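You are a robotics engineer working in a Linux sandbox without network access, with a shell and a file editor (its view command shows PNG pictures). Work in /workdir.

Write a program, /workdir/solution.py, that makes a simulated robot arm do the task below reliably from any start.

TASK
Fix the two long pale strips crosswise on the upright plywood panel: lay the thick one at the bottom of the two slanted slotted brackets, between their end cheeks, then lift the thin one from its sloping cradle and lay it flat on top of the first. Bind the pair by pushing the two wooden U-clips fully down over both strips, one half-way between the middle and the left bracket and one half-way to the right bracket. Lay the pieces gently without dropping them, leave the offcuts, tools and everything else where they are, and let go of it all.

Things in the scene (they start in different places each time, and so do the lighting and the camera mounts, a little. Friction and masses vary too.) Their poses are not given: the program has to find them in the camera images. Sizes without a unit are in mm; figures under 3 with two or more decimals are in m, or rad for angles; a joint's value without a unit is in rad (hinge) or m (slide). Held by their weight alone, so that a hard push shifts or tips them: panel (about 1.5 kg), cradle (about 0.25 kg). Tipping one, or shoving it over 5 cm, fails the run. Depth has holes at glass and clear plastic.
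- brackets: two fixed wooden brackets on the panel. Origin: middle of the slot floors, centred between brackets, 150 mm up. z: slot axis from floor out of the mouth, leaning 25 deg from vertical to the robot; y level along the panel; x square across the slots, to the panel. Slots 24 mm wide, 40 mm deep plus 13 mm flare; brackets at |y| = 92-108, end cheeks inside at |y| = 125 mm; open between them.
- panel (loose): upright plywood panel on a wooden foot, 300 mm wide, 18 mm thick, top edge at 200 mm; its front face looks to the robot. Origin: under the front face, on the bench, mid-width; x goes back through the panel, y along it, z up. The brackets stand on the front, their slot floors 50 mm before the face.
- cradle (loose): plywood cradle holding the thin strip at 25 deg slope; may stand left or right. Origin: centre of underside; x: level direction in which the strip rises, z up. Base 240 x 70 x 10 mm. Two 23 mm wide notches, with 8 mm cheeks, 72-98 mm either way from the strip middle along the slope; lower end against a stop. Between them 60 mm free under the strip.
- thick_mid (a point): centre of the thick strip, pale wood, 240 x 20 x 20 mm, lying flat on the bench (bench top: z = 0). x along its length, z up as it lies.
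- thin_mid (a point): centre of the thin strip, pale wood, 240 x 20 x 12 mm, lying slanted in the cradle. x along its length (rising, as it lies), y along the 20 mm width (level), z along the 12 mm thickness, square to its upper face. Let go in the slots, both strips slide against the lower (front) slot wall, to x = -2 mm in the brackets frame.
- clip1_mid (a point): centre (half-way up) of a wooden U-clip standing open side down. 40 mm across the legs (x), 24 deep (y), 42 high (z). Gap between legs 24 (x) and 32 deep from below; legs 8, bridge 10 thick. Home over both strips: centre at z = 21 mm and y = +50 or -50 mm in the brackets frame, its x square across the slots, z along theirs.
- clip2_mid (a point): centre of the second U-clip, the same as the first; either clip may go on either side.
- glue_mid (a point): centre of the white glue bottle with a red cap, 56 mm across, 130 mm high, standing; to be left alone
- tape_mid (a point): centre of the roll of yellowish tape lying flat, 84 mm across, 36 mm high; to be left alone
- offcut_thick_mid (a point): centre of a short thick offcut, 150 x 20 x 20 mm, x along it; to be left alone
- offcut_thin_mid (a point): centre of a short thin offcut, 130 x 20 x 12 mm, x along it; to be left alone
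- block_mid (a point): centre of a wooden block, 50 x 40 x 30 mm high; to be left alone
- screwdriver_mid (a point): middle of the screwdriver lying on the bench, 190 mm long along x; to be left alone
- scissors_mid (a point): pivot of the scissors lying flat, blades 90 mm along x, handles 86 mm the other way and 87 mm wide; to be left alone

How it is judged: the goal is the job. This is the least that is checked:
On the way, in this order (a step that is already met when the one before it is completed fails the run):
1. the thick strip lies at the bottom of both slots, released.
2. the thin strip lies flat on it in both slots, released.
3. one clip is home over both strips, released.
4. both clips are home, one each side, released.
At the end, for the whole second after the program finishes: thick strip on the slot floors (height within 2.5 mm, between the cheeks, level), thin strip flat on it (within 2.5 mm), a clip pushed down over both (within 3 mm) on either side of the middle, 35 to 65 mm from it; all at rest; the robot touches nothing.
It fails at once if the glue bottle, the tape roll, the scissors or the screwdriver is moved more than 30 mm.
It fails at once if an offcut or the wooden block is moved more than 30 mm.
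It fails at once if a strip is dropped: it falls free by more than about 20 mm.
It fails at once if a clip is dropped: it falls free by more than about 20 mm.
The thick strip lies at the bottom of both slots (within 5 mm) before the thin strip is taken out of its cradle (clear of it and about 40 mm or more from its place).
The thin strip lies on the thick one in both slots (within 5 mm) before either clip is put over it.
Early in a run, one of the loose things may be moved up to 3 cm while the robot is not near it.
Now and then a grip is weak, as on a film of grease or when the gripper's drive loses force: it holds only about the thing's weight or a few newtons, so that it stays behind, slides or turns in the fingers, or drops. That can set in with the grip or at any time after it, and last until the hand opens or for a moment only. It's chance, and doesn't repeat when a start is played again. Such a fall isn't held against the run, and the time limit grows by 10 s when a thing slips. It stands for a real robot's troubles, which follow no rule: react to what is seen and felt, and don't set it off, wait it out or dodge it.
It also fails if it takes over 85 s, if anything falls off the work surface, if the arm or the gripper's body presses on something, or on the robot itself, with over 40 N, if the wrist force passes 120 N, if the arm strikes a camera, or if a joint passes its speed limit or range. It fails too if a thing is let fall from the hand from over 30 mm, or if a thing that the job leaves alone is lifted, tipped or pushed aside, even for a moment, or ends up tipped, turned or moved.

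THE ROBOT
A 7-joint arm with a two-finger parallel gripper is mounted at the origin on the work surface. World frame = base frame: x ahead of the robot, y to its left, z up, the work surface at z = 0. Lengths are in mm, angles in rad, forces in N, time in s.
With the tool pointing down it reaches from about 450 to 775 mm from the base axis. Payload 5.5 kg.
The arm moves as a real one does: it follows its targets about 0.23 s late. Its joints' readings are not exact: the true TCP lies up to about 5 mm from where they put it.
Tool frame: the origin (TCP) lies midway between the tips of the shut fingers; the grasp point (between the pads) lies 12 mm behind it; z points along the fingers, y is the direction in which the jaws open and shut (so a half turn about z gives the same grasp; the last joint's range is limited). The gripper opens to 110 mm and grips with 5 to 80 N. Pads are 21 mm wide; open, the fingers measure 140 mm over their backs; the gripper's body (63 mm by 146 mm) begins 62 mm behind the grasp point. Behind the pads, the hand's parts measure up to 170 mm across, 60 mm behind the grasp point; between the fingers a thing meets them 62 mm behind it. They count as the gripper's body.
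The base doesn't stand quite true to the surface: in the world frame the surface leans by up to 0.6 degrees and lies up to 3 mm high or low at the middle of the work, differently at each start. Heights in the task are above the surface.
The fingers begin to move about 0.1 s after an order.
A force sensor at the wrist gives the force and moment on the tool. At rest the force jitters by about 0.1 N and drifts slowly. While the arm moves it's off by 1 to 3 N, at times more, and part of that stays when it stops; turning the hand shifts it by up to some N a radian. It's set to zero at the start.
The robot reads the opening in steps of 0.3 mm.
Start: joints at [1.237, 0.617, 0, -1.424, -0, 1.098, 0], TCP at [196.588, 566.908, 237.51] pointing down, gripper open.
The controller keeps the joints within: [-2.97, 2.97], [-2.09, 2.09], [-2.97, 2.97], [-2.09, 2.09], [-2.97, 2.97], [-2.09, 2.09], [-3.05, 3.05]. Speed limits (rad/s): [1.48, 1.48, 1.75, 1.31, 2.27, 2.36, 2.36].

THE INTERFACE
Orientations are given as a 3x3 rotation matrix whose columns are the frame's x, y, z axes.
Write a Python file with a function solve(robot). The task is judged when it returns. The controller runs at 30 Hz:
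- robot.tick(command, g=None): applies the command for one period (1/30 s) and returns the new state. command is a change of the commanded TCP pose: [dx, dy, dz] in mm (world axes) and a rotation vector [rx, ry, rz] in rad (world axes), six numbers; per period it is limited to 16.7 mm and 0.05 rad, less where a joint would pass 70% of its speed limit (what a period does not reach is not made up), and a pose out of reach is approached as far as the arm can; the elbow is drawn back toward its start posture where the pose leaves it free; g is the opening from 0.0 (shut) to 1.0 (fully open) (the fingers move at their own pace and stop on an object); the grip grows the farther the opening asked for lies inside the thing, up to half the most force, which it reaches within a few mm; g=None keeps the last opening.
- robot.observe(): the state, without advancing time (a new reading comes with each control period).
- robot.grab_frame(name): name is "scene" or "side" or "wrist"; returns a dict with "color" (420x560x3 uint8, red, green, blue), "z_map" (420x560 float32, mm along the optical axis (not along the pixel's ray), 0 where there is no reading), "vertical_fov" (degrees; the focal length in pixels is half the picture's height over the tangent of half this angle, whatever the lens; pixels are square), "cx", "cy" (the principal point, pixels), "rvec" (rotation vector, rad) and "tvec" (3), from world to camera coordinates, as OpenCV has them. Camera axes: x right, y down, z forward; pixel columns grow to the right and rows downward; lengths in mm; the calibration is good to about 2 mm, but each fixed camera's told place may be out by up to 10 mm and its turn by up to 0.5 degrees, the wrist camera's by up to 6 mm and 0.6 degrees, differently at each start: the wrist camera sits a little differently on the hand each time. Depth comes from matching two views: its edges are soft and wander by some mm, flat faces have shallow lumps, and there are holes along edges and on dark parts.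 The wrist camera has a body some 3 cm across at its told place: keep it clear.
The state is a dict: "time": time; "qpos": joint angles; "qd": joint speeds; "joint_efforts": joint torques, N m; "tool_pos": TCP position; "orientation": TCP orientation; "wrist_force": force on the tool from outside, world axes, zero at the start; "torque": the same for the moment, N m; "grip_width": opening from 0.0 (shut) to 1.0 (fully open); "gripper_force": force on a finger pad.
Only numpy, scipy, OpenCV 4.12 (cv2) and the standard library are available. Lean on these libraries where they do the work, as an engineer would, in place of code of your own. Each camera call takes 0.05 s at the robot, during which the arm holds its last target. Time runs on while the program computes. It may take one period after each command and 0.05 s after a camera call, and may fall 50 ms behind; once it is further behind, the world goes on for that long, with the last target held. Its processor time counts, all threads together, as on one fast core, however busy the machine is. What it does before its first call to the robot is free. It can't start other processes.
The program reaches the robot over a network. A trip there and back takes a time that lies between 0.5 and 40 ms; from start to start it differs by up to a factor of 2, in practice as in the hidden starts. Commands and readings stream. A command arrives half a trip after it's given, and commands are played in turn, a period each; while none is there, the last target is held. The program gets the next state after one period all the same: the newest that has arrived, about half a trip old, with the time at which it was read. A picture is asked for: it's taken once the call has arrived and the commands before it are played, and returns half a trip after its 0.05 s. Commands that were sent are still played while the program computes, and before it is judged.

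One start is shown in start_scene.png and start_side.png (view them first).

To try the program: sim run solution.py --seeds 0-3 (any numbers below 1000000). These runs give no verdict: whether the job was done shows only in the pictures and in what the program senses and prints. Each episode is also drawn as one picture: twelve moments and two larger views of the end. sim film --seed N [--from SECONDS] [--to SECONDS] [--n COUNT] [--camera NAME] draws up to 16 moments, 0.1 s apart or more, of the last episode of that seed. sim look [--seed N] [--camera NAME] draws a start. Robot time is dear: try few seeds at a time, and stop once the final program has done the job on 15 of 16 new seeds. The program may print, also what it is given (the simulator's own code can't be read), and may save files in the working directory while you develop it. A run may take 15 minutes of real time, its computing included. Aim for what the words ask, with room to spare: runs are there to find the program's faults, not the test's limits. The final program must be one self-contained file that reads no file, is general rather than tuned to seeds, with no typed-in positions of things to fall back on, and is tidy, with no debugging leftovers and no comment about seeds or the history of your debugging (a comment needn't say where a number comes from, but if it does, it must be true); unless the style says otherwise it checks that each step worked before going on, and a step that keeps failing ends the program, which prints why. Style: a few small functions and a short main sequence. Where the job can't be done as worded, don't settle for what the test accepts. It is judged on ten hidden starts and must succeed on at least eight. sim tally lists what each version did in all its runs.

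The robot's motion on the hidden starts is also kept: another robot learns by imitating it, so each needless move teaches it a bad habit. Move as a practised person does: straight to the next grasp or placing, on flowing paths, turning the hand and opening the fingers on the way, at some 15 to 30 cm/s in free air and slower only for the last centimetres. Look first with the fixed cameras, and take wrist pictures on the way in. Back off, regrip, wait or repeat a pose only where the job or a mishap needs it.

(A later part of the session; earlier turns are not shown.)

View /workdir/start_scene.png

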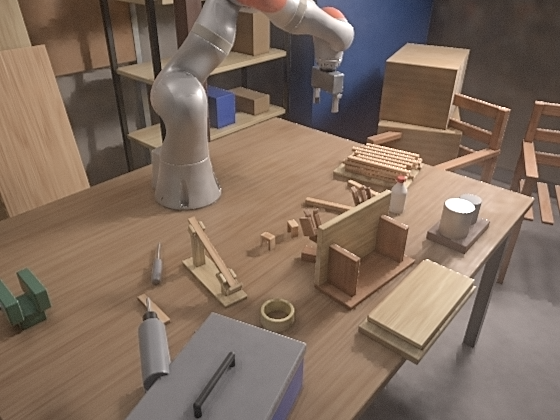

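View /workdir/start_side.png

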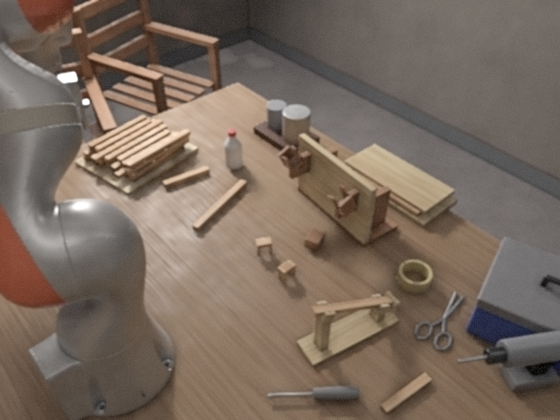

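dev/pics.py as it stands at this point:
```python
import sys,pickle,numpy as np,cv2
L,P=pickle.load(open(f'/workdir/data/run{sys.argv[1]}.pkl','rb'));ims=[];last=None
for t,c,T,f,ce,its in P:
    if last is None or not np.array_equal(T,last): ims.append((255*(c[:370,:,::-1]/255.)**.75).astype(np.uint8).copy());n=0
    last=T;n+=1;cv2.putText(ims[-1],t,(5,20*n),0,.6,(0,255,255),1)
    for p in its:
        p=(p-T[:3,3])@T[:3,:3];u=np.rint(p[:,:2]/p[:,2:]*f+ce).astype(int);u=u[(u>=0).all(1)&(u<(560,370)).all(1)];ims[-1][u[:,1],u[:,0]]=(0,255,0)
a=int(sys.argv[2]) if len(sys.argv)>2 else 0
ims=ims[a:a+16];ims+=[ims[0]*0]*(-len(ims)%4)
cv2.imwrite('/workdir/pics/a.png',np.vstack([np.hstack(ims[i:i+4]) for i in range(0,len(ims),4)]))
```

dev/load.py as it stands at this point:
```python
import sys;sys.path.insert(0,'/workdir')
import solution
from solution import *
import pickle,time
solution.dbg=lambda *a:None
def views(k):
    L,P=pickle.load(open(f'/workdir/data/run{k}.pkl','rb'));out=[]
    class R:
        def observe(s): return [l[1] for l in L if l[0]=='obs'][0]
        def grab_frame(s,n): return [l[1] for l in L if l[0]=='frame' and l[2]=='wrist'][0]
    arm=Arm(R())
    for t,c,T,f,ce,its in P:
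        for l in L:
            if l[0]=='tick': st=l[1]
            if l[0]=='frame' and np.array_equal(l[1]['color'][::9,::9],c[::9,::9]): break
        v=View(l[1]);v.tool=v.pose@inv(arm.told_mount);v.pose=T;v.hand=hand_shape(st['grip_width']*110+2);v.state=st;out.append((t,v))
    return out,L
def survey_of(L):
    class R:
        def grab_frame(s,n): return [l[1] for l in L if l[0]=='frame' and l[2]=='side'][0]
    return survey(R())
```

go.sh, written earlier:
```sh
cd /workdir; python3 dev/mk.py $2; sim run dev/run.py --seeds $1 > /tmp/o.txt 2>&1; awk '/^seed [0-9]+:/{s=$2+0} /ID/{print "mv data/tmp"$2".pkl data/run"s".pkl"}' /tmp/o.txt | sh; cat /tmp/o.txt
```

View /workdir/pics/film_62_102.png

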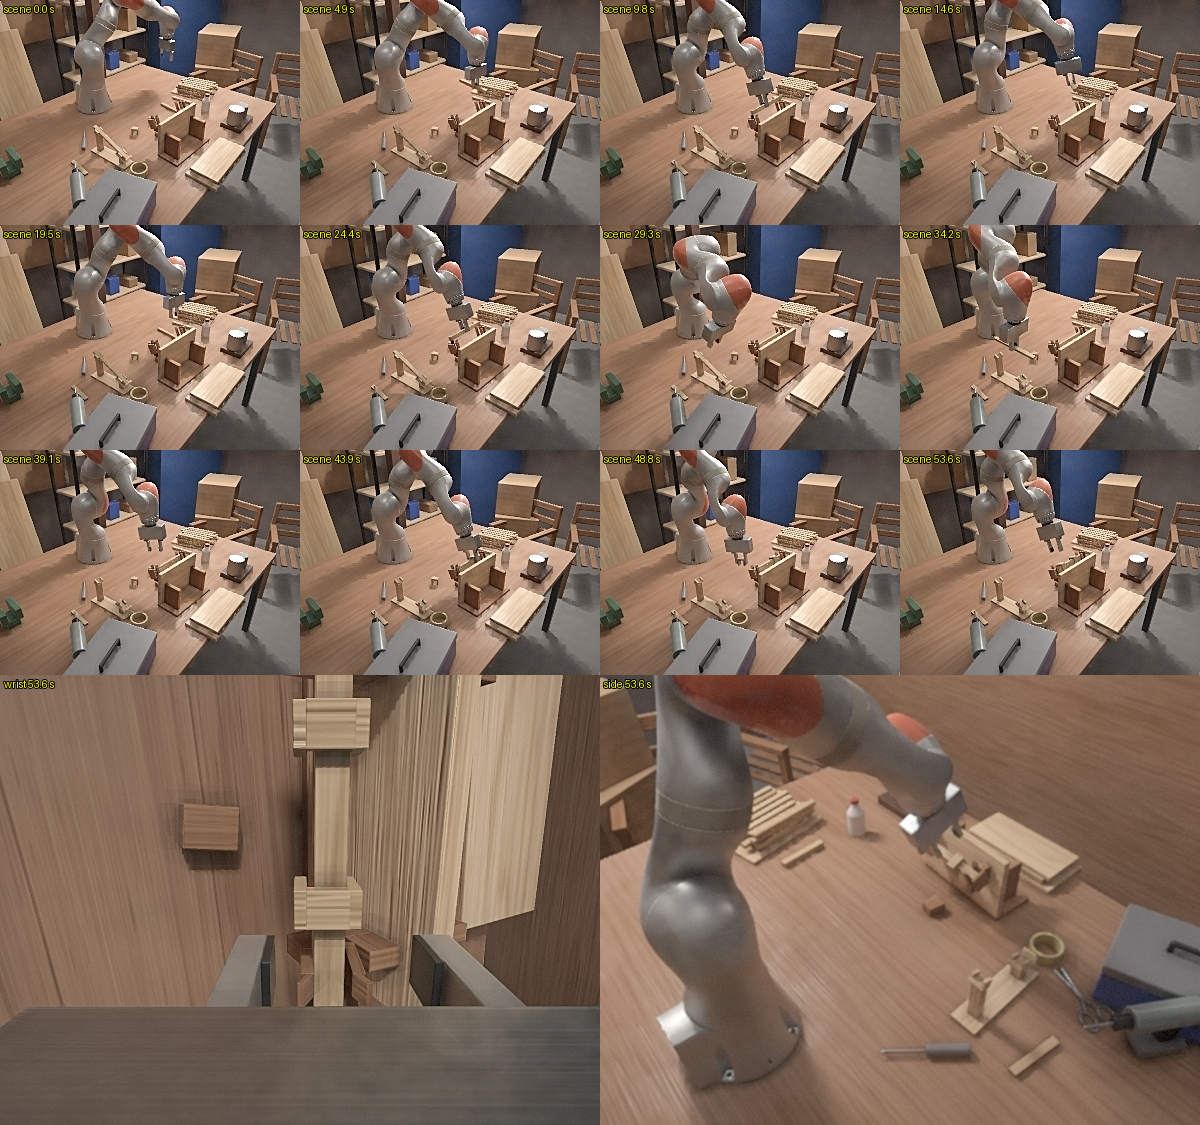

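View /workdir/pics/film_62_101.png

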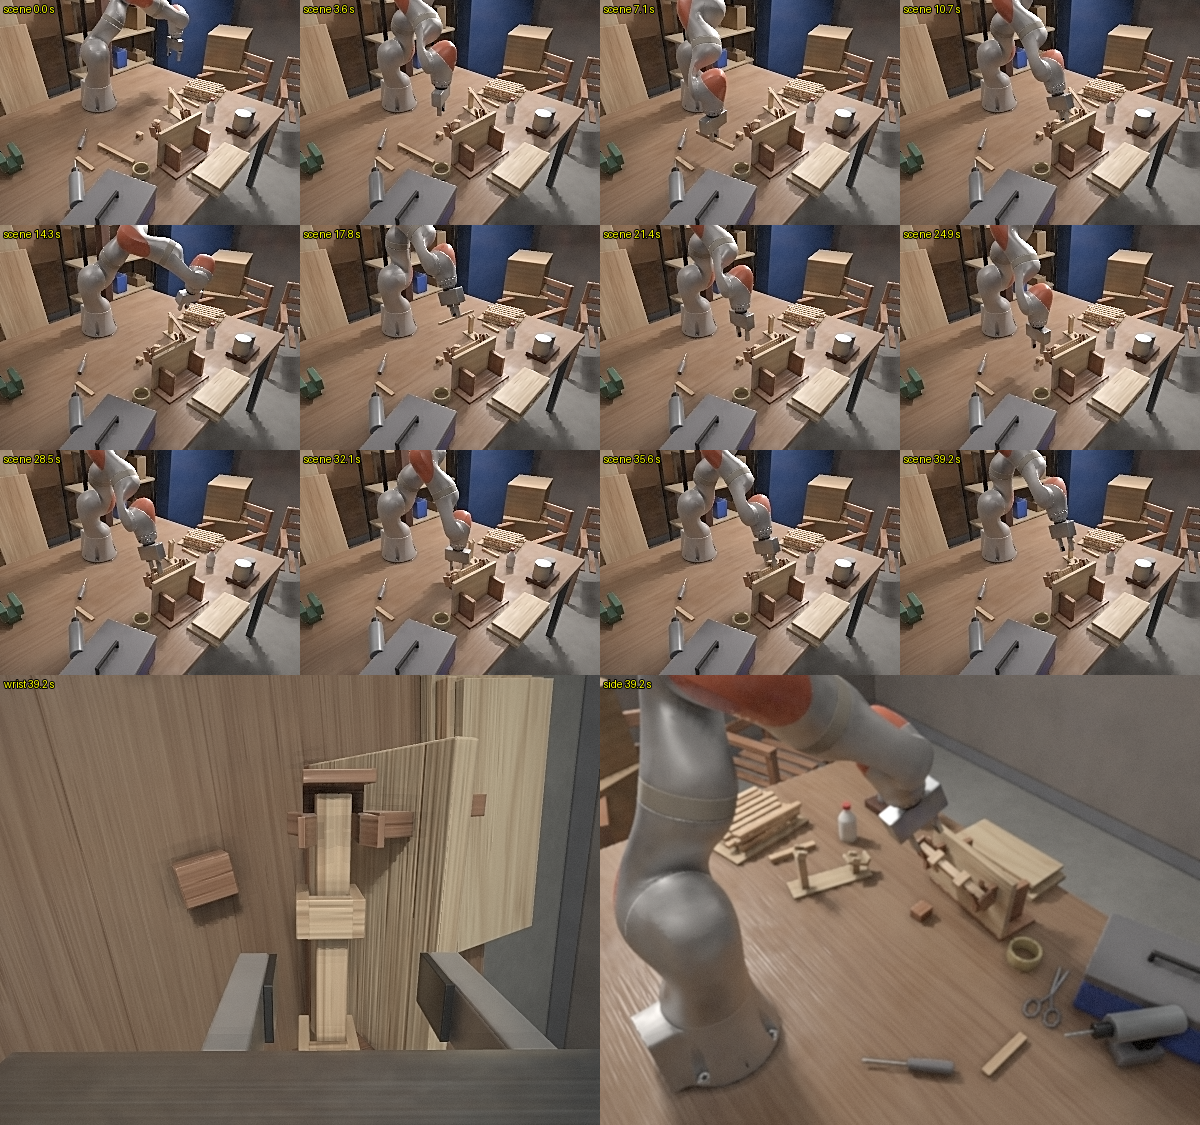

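```bash
cd /workdir && sim film --seed 102 --from 3.5 --to 14.5 --n 16 --camera wrist; sim film --seed 102 --from 5.5 --to 14.5 --n 16 --camera side; sim tally | tail -3
```

```text
picture: /workdir/pics/part_2_102.png
picture: /workdir/pics/part_3_102.png
version 9, dev/run.py: 8 runs, on seeds 8-15; peak wrist force 20 N, highest fall 0 mm, largest shift of a thing to be left alone 0 mm
version 10, dev/run.py: 6 runs, on seeds 8-9,11-13,15; peak wrist force 138 N, highest fall 168 mm, largest shift of a thing to be left alone 1 mm
version 11, solution.py as it stands: 4 runs, on seeds 100-103; peak wrist force 31 N, highest fall 0 mm, largest shift of a thing to be left alone 0 mm
```

View /workdir/pics/part_2_102.png

View /workdir/pics/part_3_102.png

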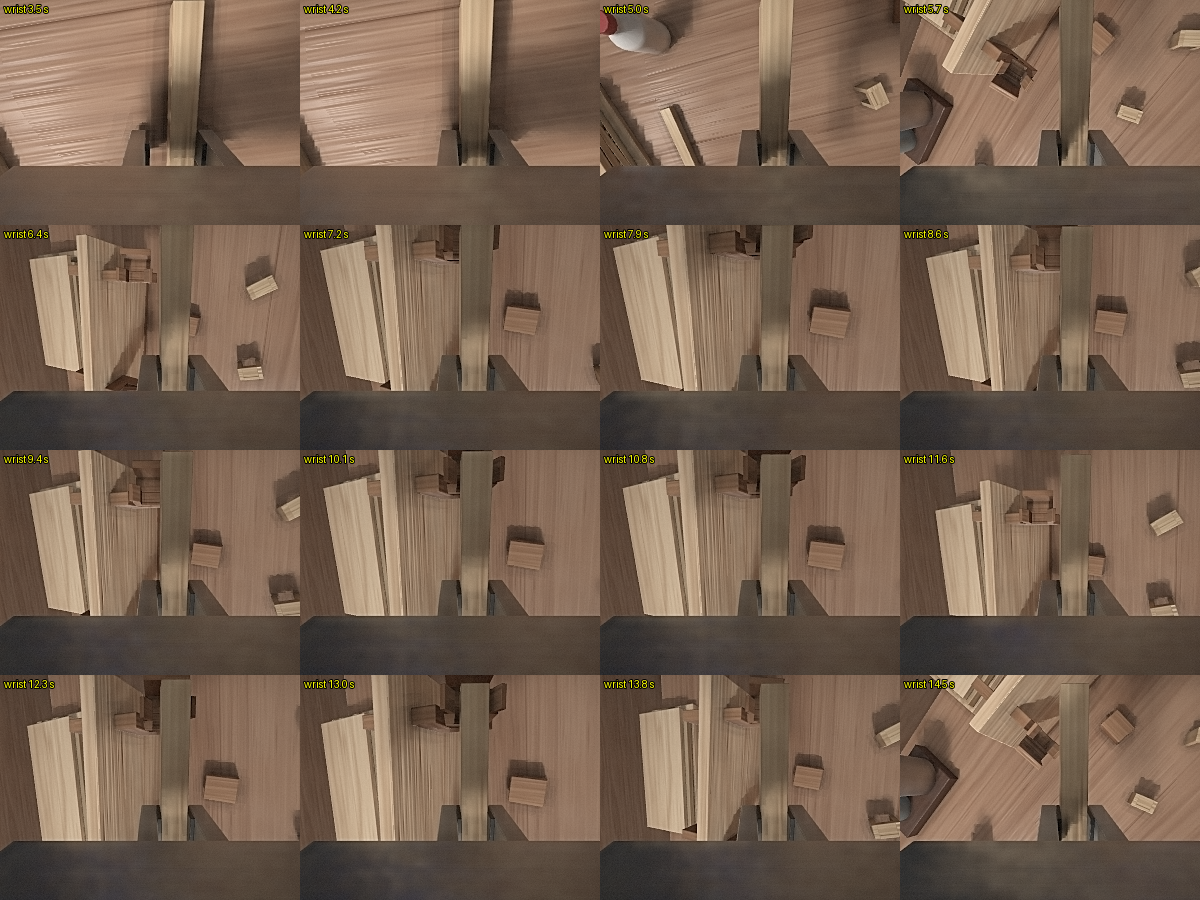

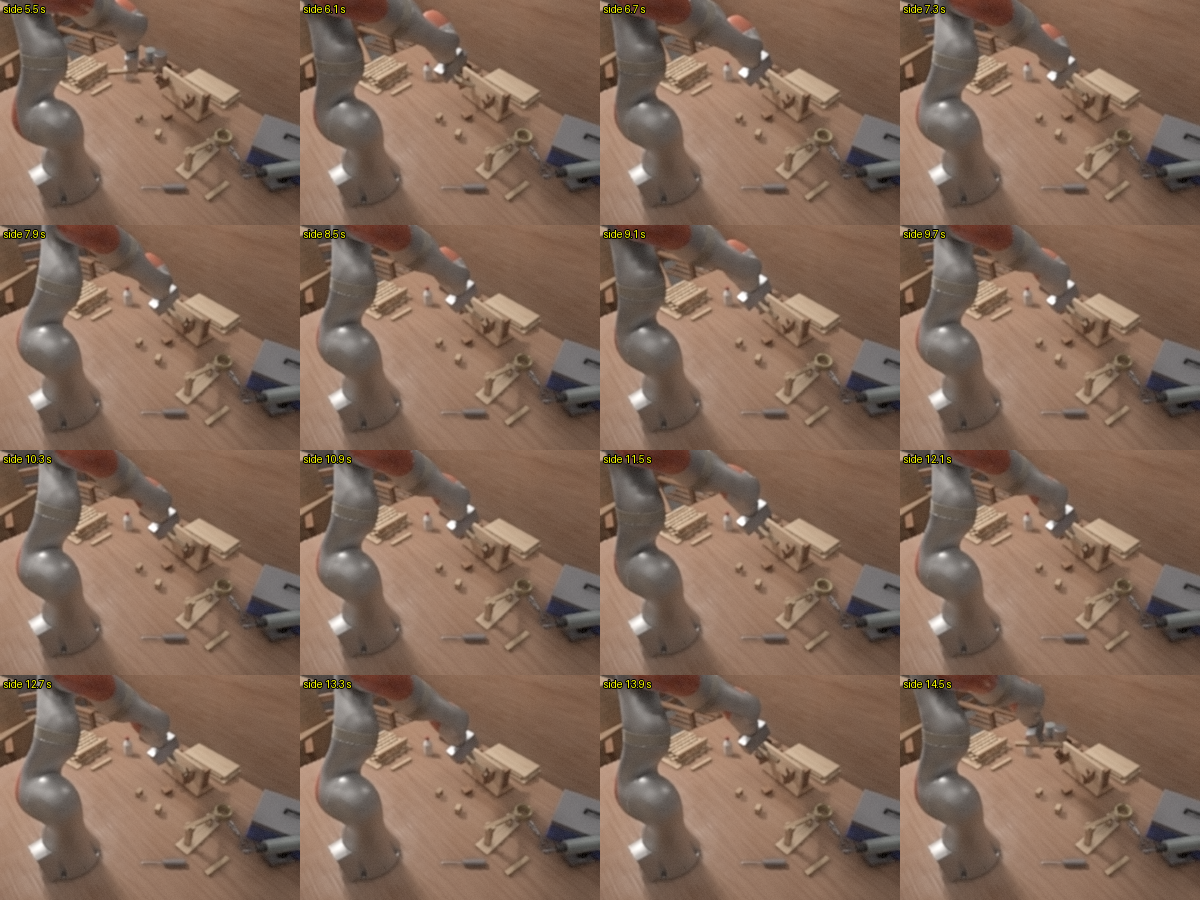

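```bash
cd /workdir && sh dev/go.sh 102; cd dev; python3 pics.py 102
```

```text
seed 102: ran (51.01 s, 0.23 s of it while the program computed)
  peaks (forces smoothed over 0.04 s; joint_speed as a share of its limit): {'wrist_N': 31.27, 'joint_speed': 0.6}
  printed:
    survey [([621.0, -2.0], 0.38), ([460.0, 270.0], 0.46), ([490.0, -315.0], 0.7), ([435.0, -85.0], 0.6), ([440.0, 65.0], 0.59)]
      2.2 pick 0.86 0.99 37.0 [15.7, 14.6, -2.8, -0.4, 0.2, 1.1] [0.6, -0.4, 0.0, -0.6, 0.1, 1.1]
      3.9 gripped [-0.0, -0.0, 0.1, -0.0, 0.0, -0.0] 3.37
      6.2 slots 0.55 0.95 254.0 [7.2, 9.1, -4.6, 0.7, -0.3, -1.1] [2.4, 1.0, 0.1, 0.0, -0.2, 1.4]
      6.2 inhand 0.98 0.0 0.0 [0.0, 0.0, -0.9, 0.0, -0.0, -0.0]
      7.9 lowered [0.0, 0.0, -36.0]
      7.9 inhand 0.97 0.0 0.0 [-0.0, 0.0, -0.0, 0.0, 2.8, -0.0]
    thick strip: it stopped short, lining it up again
      8.8 slots 0.37 0.96 153.0 [0.3, 0.1, -4.4, -0.1, -0.1, -0.3] [0.6, -3.0, -0.1, -0.8, 0.1, -0.3]
      8.8 inhand 1.0 0.0 0.0 [-0.0, -0.0, -0.1, 0.0, 0.8, 0.0]
     10.4 lowered [-2.3, 0.1, -35.9]
     10.4 inhand 0.98 0.0 0.0 [-0.0, -0.0, -0.3, 0.0, 2.7, 0.0]
    thick strip: it stopped short, lining it up again
     11.2 slots 0.33 0.97 145.0 [0.2, 0.5, -4.3, -0.0, -0.1, 0.0] [0.4, 2.3, 0.2, -0.7, 0.0, 2.5]
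     11.2 inhand 0.97 0.0 0.0 [-0.0, -0.0, -0.4, 0.0, 0.9, 0.0]
     12.8 lowered [-4.5, 0.4, -35.8]
     12.8 inhand 0.96 0.0 0.0 [-0.1, -0.0, -0.6, 0.0, 2.8, 0.0]
    thick strip: it stopped short, lining it up again
    thick strip: it does not go down into its place
    13.0667 [608.  -4. 182.]
     18.2 lowered [-0.5, 0.2, -1.5]
     19.4 pick 0.7 1.0 23.0 [-3.1, 0.9, -2.8, -0.0, 0.2, -0.1] [-8.1, 0.9, 0.1, -0.3, 0.0, -0.1]
     21.0 gripped [-0.0, -0.0, 0.1, -0.0, 0.0, -0.0] 3.25
     23.4 slots 0.45 0.96 248.0 [-0.2, -0.2, -4.6, 0.0, 0.2, -0.0] [0.1, 1.7, 0.0, -0.7, 0.3, -0.0]
     23.4 inhand 0.97 0.0 0.0 [0.0, -0.0, -0.5, 0.0, -0.2, 0.0]
     25.8 lowered [0.0, 0.2, -1.2]
     25.8 inhand 0.97 0.0 0.0 [0.0, 0.0, -0.2, -0.0, 0.0, -0.0]
     26.6 check 1.0 [-0.5, -0.0, 1.2, 0.1, 1.3, 0.0]
     28.9 pick 0.77 0.92 168.0 [-2.0, 10.0, -5.3, 0.3, 0.4, 1.5] [-2.7, -0.3, 0.8, 0.5, -0.0, 1.5]
     30.6 gripped [0.1, 0.0, 0.1, 0.0, 0.0, -0.0] 1.64
     32.9 slots 0.39 0.94 47.0 [0.8, -2.4, -4.7, -0.5, 0.2, -0.3] [5.9, 33.0, 0.3, -0.6, 0.2, -0.3]
     32.9 inhand 0.99 0.0 0.0 [0.0, 0.0, -1.2, 0.0, -0.1, -0.0]
     35.0 lowered [-0.0, -0.1, -1.3]
     35.0 inhand 0.99 0.0 0.0 [-0.0, 0.0, 0.0, 0.0, 0.0, -0.0]
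     35.7 check 1.0 [-0.5, -0.0, 0.7, 0.0, -0.9, 0.2]
     36.6 pick 0.94 0.99 99.0 [8.8, 14.2, -4.6, -0.3, -0.4, -13.4] [-1.1, -0.9, 0.2, -0.3, -0.2, 1.6]
     38.1 gripped [-0.0, 0.0, 0.1, 0.0, 0.0, 0.0] 1.49
     39.5 slots 0.36 0.91 171.0 [-0.0, -0.1, -4.1, -0.1, -0.3, -0.1] [5.4, 0.1, 0.0, -0.1, -0.1, 2.4]
     39.5 inhand 0.99 0.0 0.0 [-0.7, 0.0, -1.4, -0.0, 0.5, -0.0]
     41.6 lowered [-0.0, -0.1, -1.5]
     41.6 inhand 0.98 0.0 0.0 [0.0, 0.0, -0.2, -0.0, -0.0, -0.0]
     42.4 check 1.0 [-1.8, -1.5, 0.7, -0.5, 0.2, 0.1]
     43.6 pick 0.92 1.0 99.0 [11.4, 9.9, -5.1, -0.2, -0.3, -2.4] [1.5, -0.1, 0.2, -0.1, -0.1, -2.4]
     45.1 gripped [-0.0, 0.0, 0.1, 0.0, 0.0, 0.0] 0.31
     46.5 slots 0.33 0.93 22.0 [1.6, -0.4, -5.1, -0.1, -0.4, 0.1] [7.0, 64.7, -0.3, -0.2, -0.3, 0.1]
     46.5 inhand 0.98 0.0 0.0 [-0.7, 0.0, -0.9, 0.0, 0.5, -0.0]
     48.5 lowered [0.0, -0.1, -1.9]
     48.5 inhand 0.96 0.0 0.0 [0.0, 0.0, -0.1, 0.0, -0.1, -0.0]
     49.2 check 1.0 [-2.0, -0.8, 1.0, -0.5, 0.3, -0.2]
    Done.
    ID 349820
seed 102 drawn, picture: /workdir/pics/film_63_102.png
1 run
```

View /workdir/dev/../pics/a.png

```bash
cd /workdir && sim film --seed 102 --from 1.6 --to 4.0 --n 16 --camera wrist
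```

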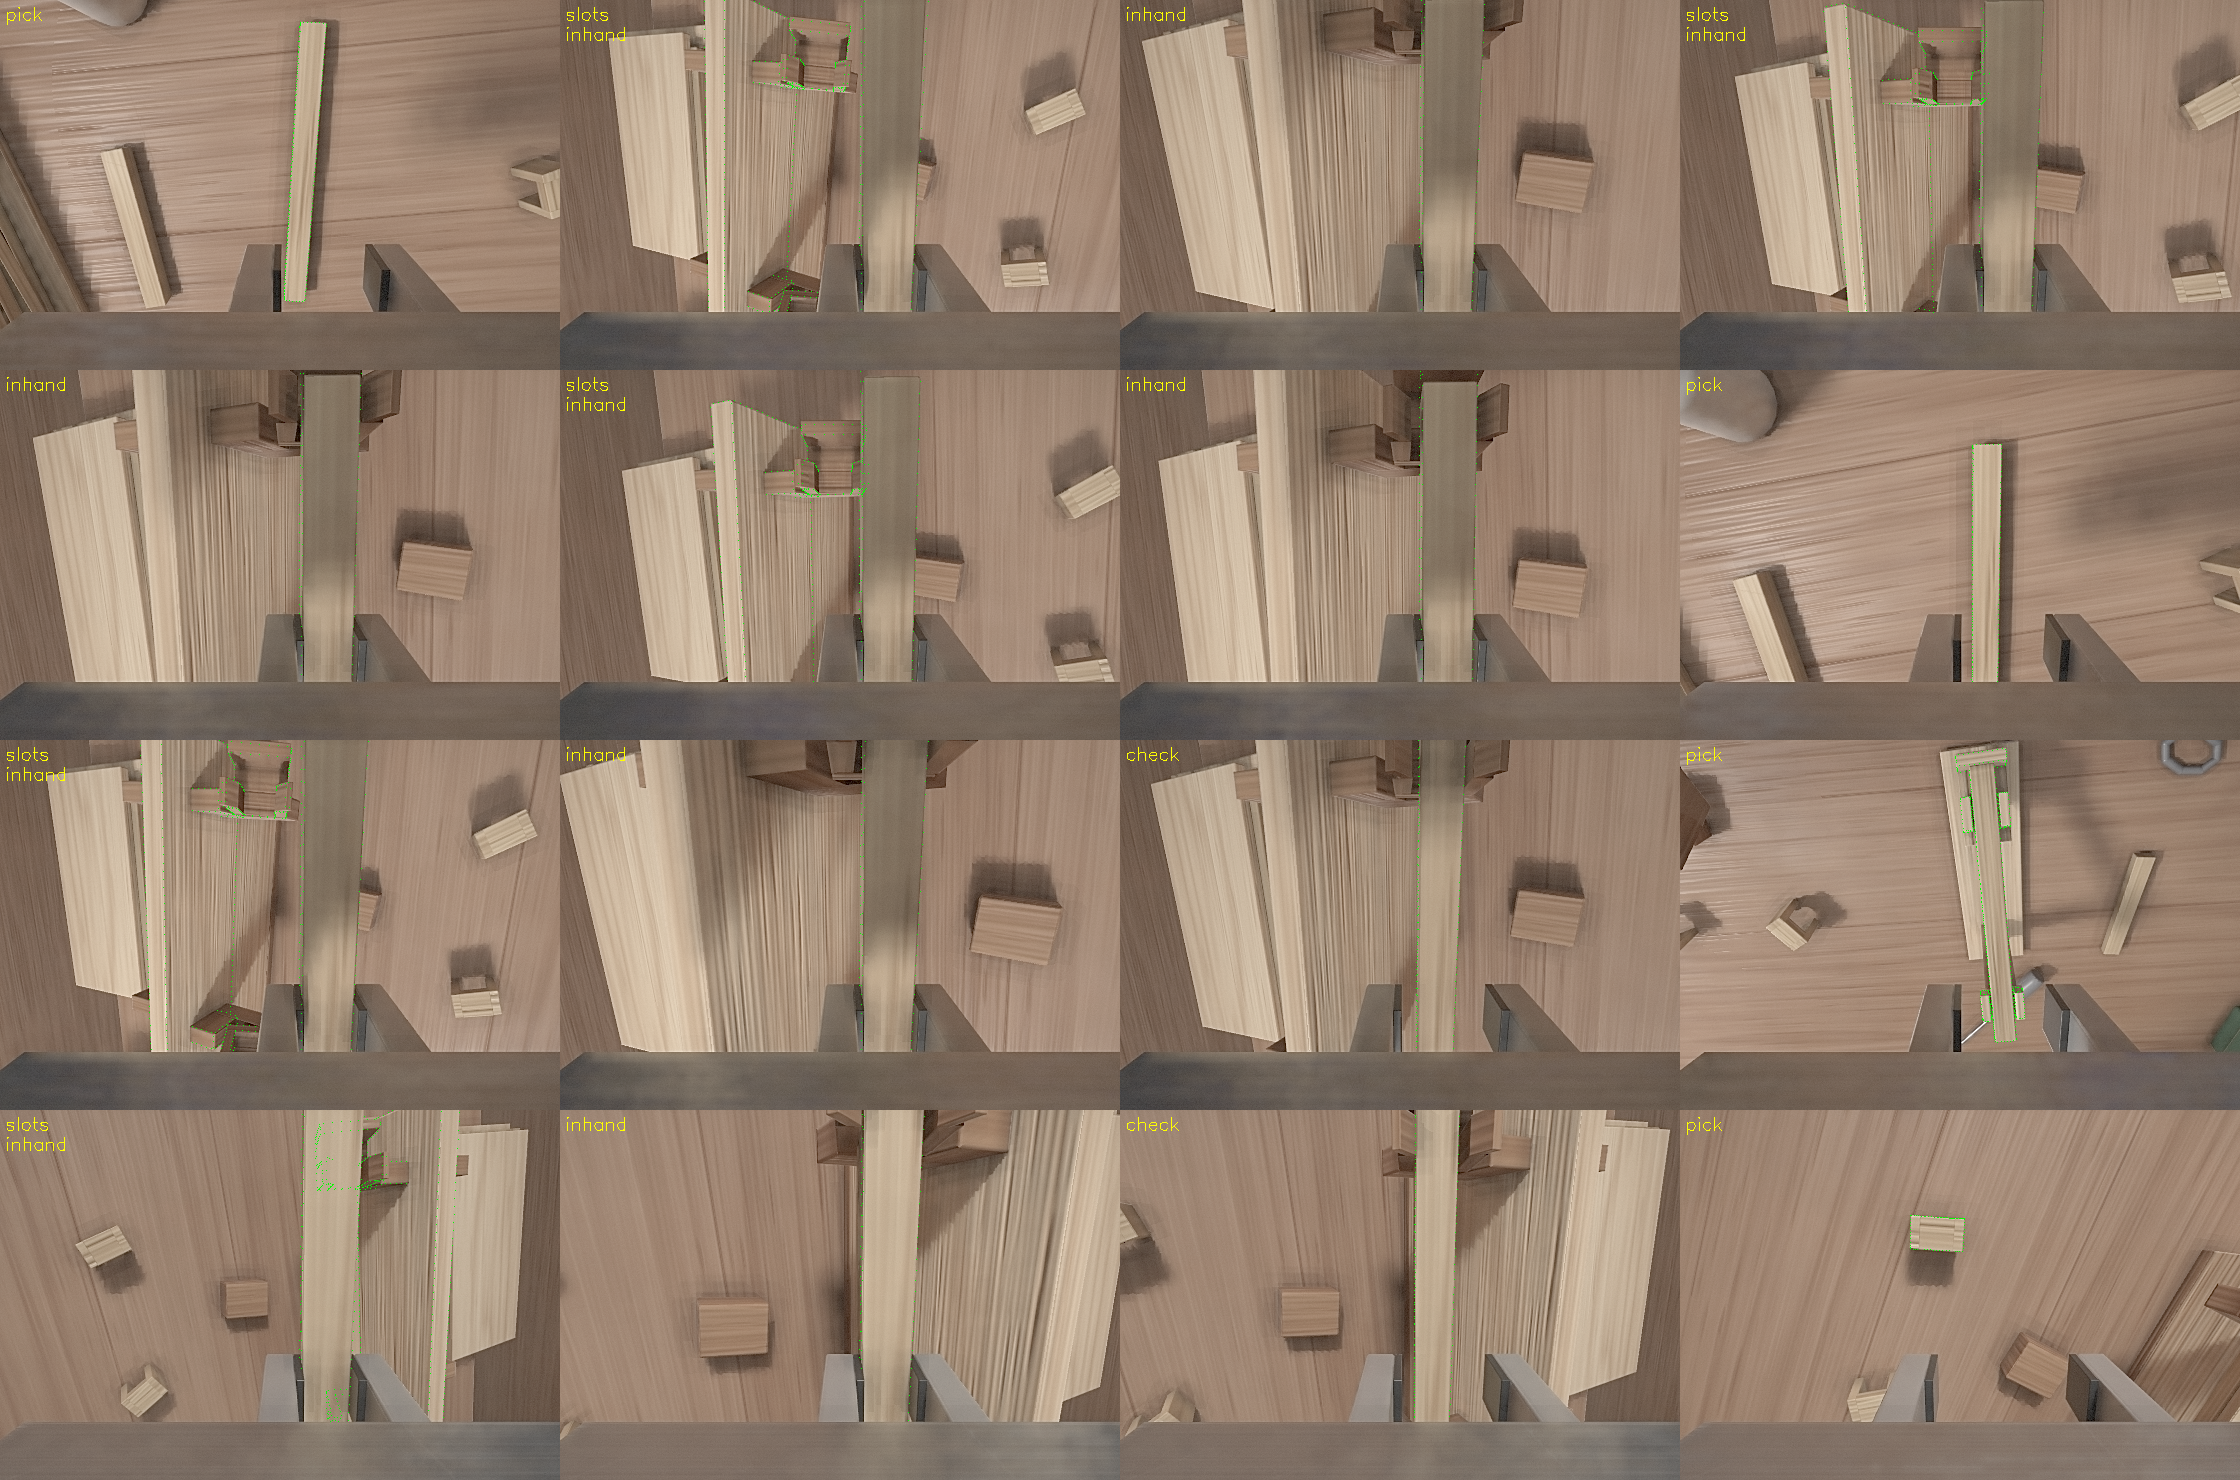

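```text
picture: /workdir/pics/part_4_102.png
```

View /workdir/pics/part_4_102.png

```bash
cd /workdir/dev && cat > t102.py <<'E'
from load import *
np.set_printoptions(precision=2,suppress=True,linewidth=150)
V,L=views(102)
S=survey_of(L)
for i,(t,v) in enumerate(V[:14]):
    st=v.state
    print(i,t,round(st['time'],2),'tool(pic)',v.tool[:3,3],'state',st['tool_pos'],'qd',abs(st['qd']).max().round(2))
T=locate(V[0][1],THICK.shape,S[1],21,RESTING,(1,0,0));print(T)
print(inv(V[0][1].tool)@V[0][1].pose)
for i,(t,v) in enumerate(V[:14]):
    if t=='inhand':
        best=None
        for tilt in np.arange(-.25,.25,.02):
            G=v.tool@pose((0,0,-4.5),(np.pi,0,0))@pose(r=(0,tilt,0))
            X,a=fit(THICK.shape,G,v,(0.01,.01,10,1e-4,.3,1e-4))
            if best is None or a>best[0]: best=(a,X)
        X=best[1]
        sh=np.arange(-40,41,1.);vt=evidence(v,THICK.shape,[X@pose((s,0,0)) for s in sh])
        print(i,best[0],change(pose(r=(np.pi,0,0)),inv(v.tool)@X),sh[vt==vt.max()])
print(locate(V[10][1],THICK.shape,S[1],21,RESTING,(1,0,0)))
for l in L:
    if l[0]=='tick' and 3.0<l[1]['time']<4.6: print(round(l[1]['time'],2),l[1]['tool_pos'],l[1]['wrist_force'],l[1]['torque'],round(l[1]['grip_width']*110,1))
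E
python3 t102.py
```

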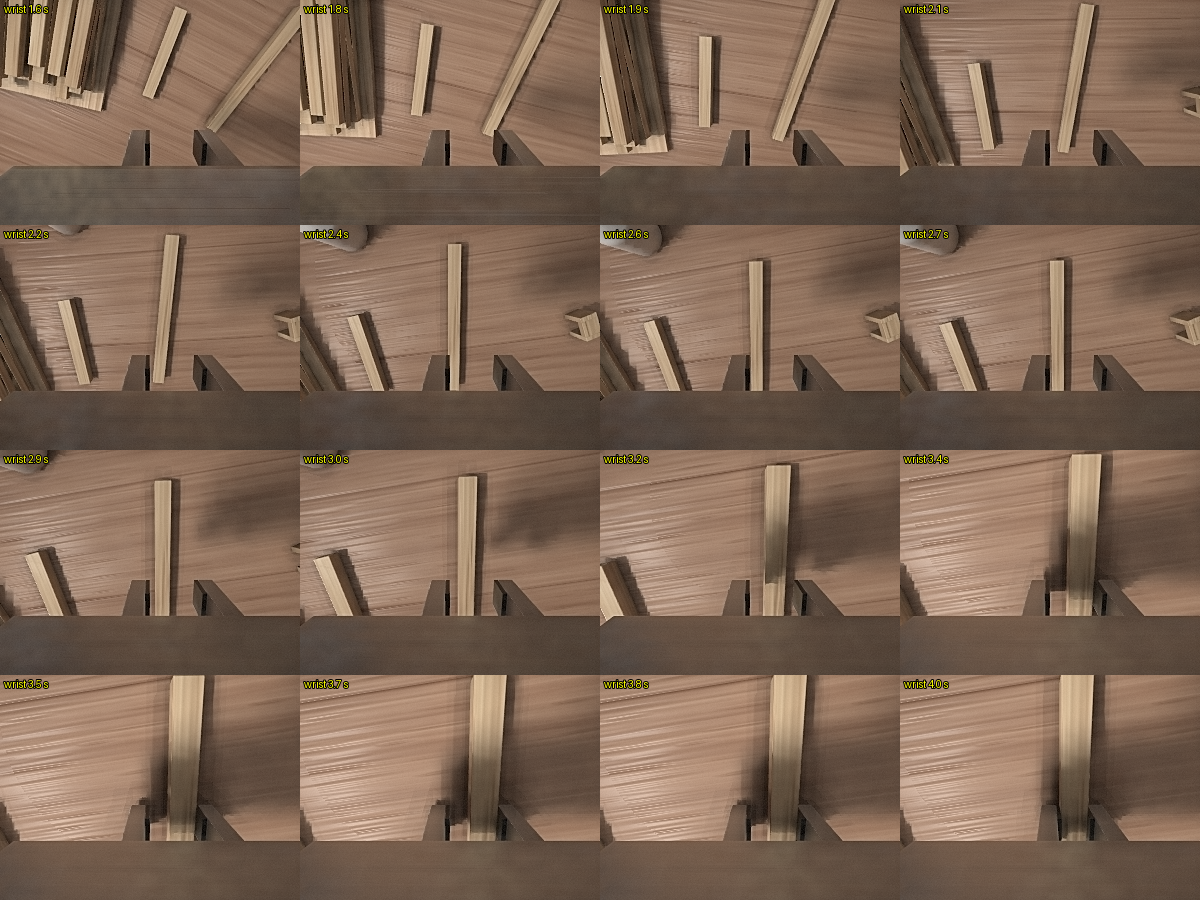

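```text
0 pick 2.24 tool(pic) [464.   285.69 178.77] state [462.87 287.56 179.1 ] qd 0.23
1 slots 6.24 tool(pic) [524.1   -1.88 269.33] state [524.12   0.84 269.01] qd 0.37
2 inhand 6.24 tool(pic) [524.1   -1.88 269.33] state [524.12   0.84 269.01] qd 0.37
3 inhand 7.92 tool(pic) [610.62   8.01 180.66] state [610.1    8.04 181.74] qd 0.16
4 slots 8.75 tool(pic) [553.08  -5.93 247.06] state [556.55  -4.8  244.11] qd 0.47
5 inhand 8.75 tool(pic) [553.08  -5.93 247.06] state [556.55  -4.8  244.11] qd 0.47
6 inhand 10.39 tool(pic) [611.75   1.77 181.4 ] state [611.22   1.78 182.47] qd 0.16
7 slots 11.22 tool(pic) [553.26 -11.52 247.63] state [556.82 -10.42 244.65] qd 0.48
8 inhand 11.22 tool(pic) [553.26 -11.52 247.63] state [556.82 -10.42 244.65] qd 0.48
9 inhand 12.83 tool(pic) [609.01  -3.82 180.17] state [608.48  -3.78 181.23] qd 0.16
10 pick 19.38 tool(pic) [477.18 267.07 133.49] state [477.3  267.06 130.11] qd 0.81
11 slots 23.38 tool(pic) [528.86   8.15 264.26] state [528.59  10.7  263.97] qd 0.4
12 inhand 23.38 tool(pic) [528.86   8.15 264.26] state [528.59  10.7  263.97] qd 0.4
13 inhand 25.78 tool(pic) [625.23   7.8  150.72] state [625.19   7.81 150.73] qd 0.06
[[ -0.99  -0.15   0.   475.66]
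 [  0.15  -0.99   0.01 284.61]
 [  0.     0.01   1.     7.17]
 [  0.     0.     0.     1.  ]]
[[   0.      0.96    0.26  -63.68]
 [  -1.      0.      0.     16.9 ]
 [   0.     -0.26    0.96 -141.53]
 [   0.      0.      0.      1.  ]]
2 0.9767441860465116 [ 0.    0.   -5.37  0.   -0.   -0.  ] [-20.]
3 0.9712643678160919 [-0.04  0.   -5.39  0.    0.05 -0.  ] [-40.   7.]
5 0.9764705882352941 [-0.07 -0.   -5.59  0.    0.06  0.  ] [-12.  -1.]
6 0.9942196531791907 [-0.12 -0.   -5.55  0.    0.11  0.  ] [21.]
8 0.9942528735632183 [-0.12 -0.   -5.48  0.    0.12  0.  ] [19. 23.]
9 0.9606741573033708 [-0.16 -0.   -5.38  0.    0.18  0.  ] [20. 24.]
12 0.9710982658959537 [ 0.   -0.   -5.02  0.   -0.    0.  ] [-21.]
13 0.9709302325581395 [ 0.    0.   -5.25 -0.   -0.    0.  ] [-37.  10.]
[[ -0.98  -0.18   0.   456.89]
 [  0.18  -0.98   0.   270.85]
 [  0.     0.     1.     7.19]
 [  0.     0.     0.     1.  ]]
3.01 [476.17 279.59  90.99] [0.01 0.77 0.83] [ 0.03 -0.01 -0.  ] 36.0
3.04 [476.23 280.62  82.57] [-0.53  0.23  0.7 ] [ 0.02 -0.   -0.  ] 36.0
3.08 [476.26 281.52  74.24] [-0.24  0.73  0.5 ] [ 0.03 -0.01  0.01] 36.0
3.11 [476.25 282.29  66.15] [-0.3   0.22 -0.57] [ 0.02 -0.01 -0.01] 36.0
3.14 [476.23 282.93  58.47] [ 0.4   0.33 -0.43] [ 0.01  0.   -0.  ] 36.0
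3.17 [476.18 283.4   51.28] [ 0.25  0.49 -0.11] [ 0.03 -0.    0.01] 36.0
3.21 [476.14 283.79  44.63] [-0.03  0.1  -0.52] [ 0.03 -0.01 -0.  ] 36.0
3.24 [476.07 284.06  38.46] [ 0.24  0.21 -1.19] [ 0.02 -0.   -0.01] 36.0
3.27 [476.02 284.23  32.78] [ 0.3   1.08 -0.79] [ 0.02 -0.    0.  ] 36.0
3.31 [475.98 284.34  27.55] [ 0.39 -0.1  -0.96] [ 0.01 -0.01 -0.01] 36.0
3.34 [475.91 284.41  22.78] [-0.04  0.5  -0.91] [ 0.02 -0.02  0.  ] 36.0
3.38 [475.84 284.46  18.55] [ 0.35  0.2  -1.13] [ 0.01 -0.03 -0.01] 36.0
3.41 [475.79 284.47  14.9 ] [ 0.4   0.38 -0.95] [ 0.01 -0.   -0.  ] 36.0
3.44 [475.76 284.51  11.92] [ 0.21  0.29 -1.2 ] [ 0.02 -0.01 -0.  ] 36.0
3.48 [475.69 284.5    9.5 ] [-0.12  0.77 -1.24] [ 0.02  0.01 -0.  ] 36.0
3.51 [475.63 284.48   7.64] [-0.1   0.51 -1.14] [-0. -0.  0.] 36.0
3.54 [475.62 284.48   6.27] [ 0.09  0.03 -0.71] [ 0.01  0.01 -0.01] 36.0
3.58 [475.6  284.49   5.26] [-0.11  0.19 -0.35] [ 0.01 -0.01  0.  ] 36.0
3.61 [475.6  284.51   4.54] [ 0.24 -0.01 -0.31] [ 0.01 -0.   -0.  ] 36.0
3.64 [475.6  284.52   4.01] [ 0.2   0.16 -0.18] [ 0.01 -0.01  0.01] 36.0
3.67 [475.61 284.54   3.64] [-0.02  0.15  0.14] [ 0.01 -0.01  0.  ] 36.0
3.71 [475.62 284.54   3.36] [0.13 0.21 0.01] [ 0.02 -0.01 -0.  ] 36.0
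3.74 [475.62 284.54   3.16] [-0.01  0.24  0.14] [ 0.01 -0.01 -0.01] 36.0
3.77 [475.62 284.56   3.02] [-0.04  0.22  0.13] [ 0.01  0.01 -0.01] 36.0
3.81 [475.62 284.57   2.92] [0.01 0.25 0.13] [ 0.01 -0.01 -0.01] 34.4
3.84 [475.61 284.55   2.84] [-0.16 -0.57  0.7 ] [-0.09  0.02 -0.  ] 26.8
3.88 [475.64 284.54   2.79] [0.82 0.02 3.37] [-0.24 -0.03  0.2 ] 19.8
3.91 [475.65 284.58   2.79] [-0.64 -0.33  3.11] [-0.05  0.11 -0.02] 19.8
3.94 [475.66 284.57   2.78] [-0.74 -0.31  3.78] [-0.07  0.13 -0.04] 19.8
3.98 [475.66 284.59   2.79] [-0.83 -0.34  3.91] [-0.05  0.15 -0.04] 19.8
4.01 [475.64 284.58   2.81] [ 0.22  0.2  -0.22] [ 0.04 -0.03 -0.02] 19.8
4.04 [475.6  284.55   2.98] [-0.06 -0.11 -1.5 ] [ 0.01 -0.04  0.01] 19.8
4.08 [475.56 284.55   3.5 ] [-0.01 -0.03 -1.88] [ 0.01 -0.02  0.  ] 19.8
4.11 [475.52 284.54   4.56] [ 0.22 -0.14 -2.16] [ 0.01 -0.02  0.  ] 19.8
4.14 [475.5  284.53   6.24] [ 0.25 -0.6  -2.27] [ 0.01 -0.02 -0.  ] 19.8
4.17 [475.5  284.55   8.61] [ 0.27  0.24 -2.18] [ 0.01 -0.02 -0.01] 19.8
4.21 [475.52 284.58  11.67] [-0.02  0.51 -2.2 ] [ 0.01 -0.03 -0.  ] 19.8
4.24 [475.56 284.62  15.38] [ 0.26  0.87 -2.43] [ 0.01 -0.03  0.  ] 19.8
4.28 [475.63 284.63  19.8 ] [ 0.29  0.77 -2.22] [ 0.   -0.03  0.01] 19.8
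4.31 [475.65 284.75  24.97] [-0.3   0.84 -2.58] [ 0.02 -0.02 -0.  ] 19.8
4.34 [475.69 284.87  30.88] [ 0.59  0.53 -2.54] [ 0.02 -0.03 -0.01] 19.8
4.38 [475.77 284.93  37.48] [ 0.89  0.41 -2.63] [ 0.   -0.03  0.  ] 19.8
4.41 [475.88 285.01  44.66] [ 0.54 -0.03 -1.14] [ 0.   -0.04  0.01] 19.8
4.44 [475.99 285.08  52.29] [ 0.25 -0.46 -1.73] [ 0.01 -0.04 -0.01] 19.8
4.47 [476.08 285.18  60.21] [ 0.86  0.27 -1.31] [ 0.02 -0.03  0.01] 19.8
4.51 [476.17 285.25  68.33] [ 0.76 -0.04 -1.35] [ 0.01 -0.04 -0.  ] 19.8
4.54 [476.24 285.3   76.63] [-0.24  0.68 -1.16] [ 0.02 -0.03 -0.  ] 19.8
4.58 [476.28 285.34  85.17] [-0.79  1.2  -1.51] [ 0.01 -0.02 -0.01] 19.8
```

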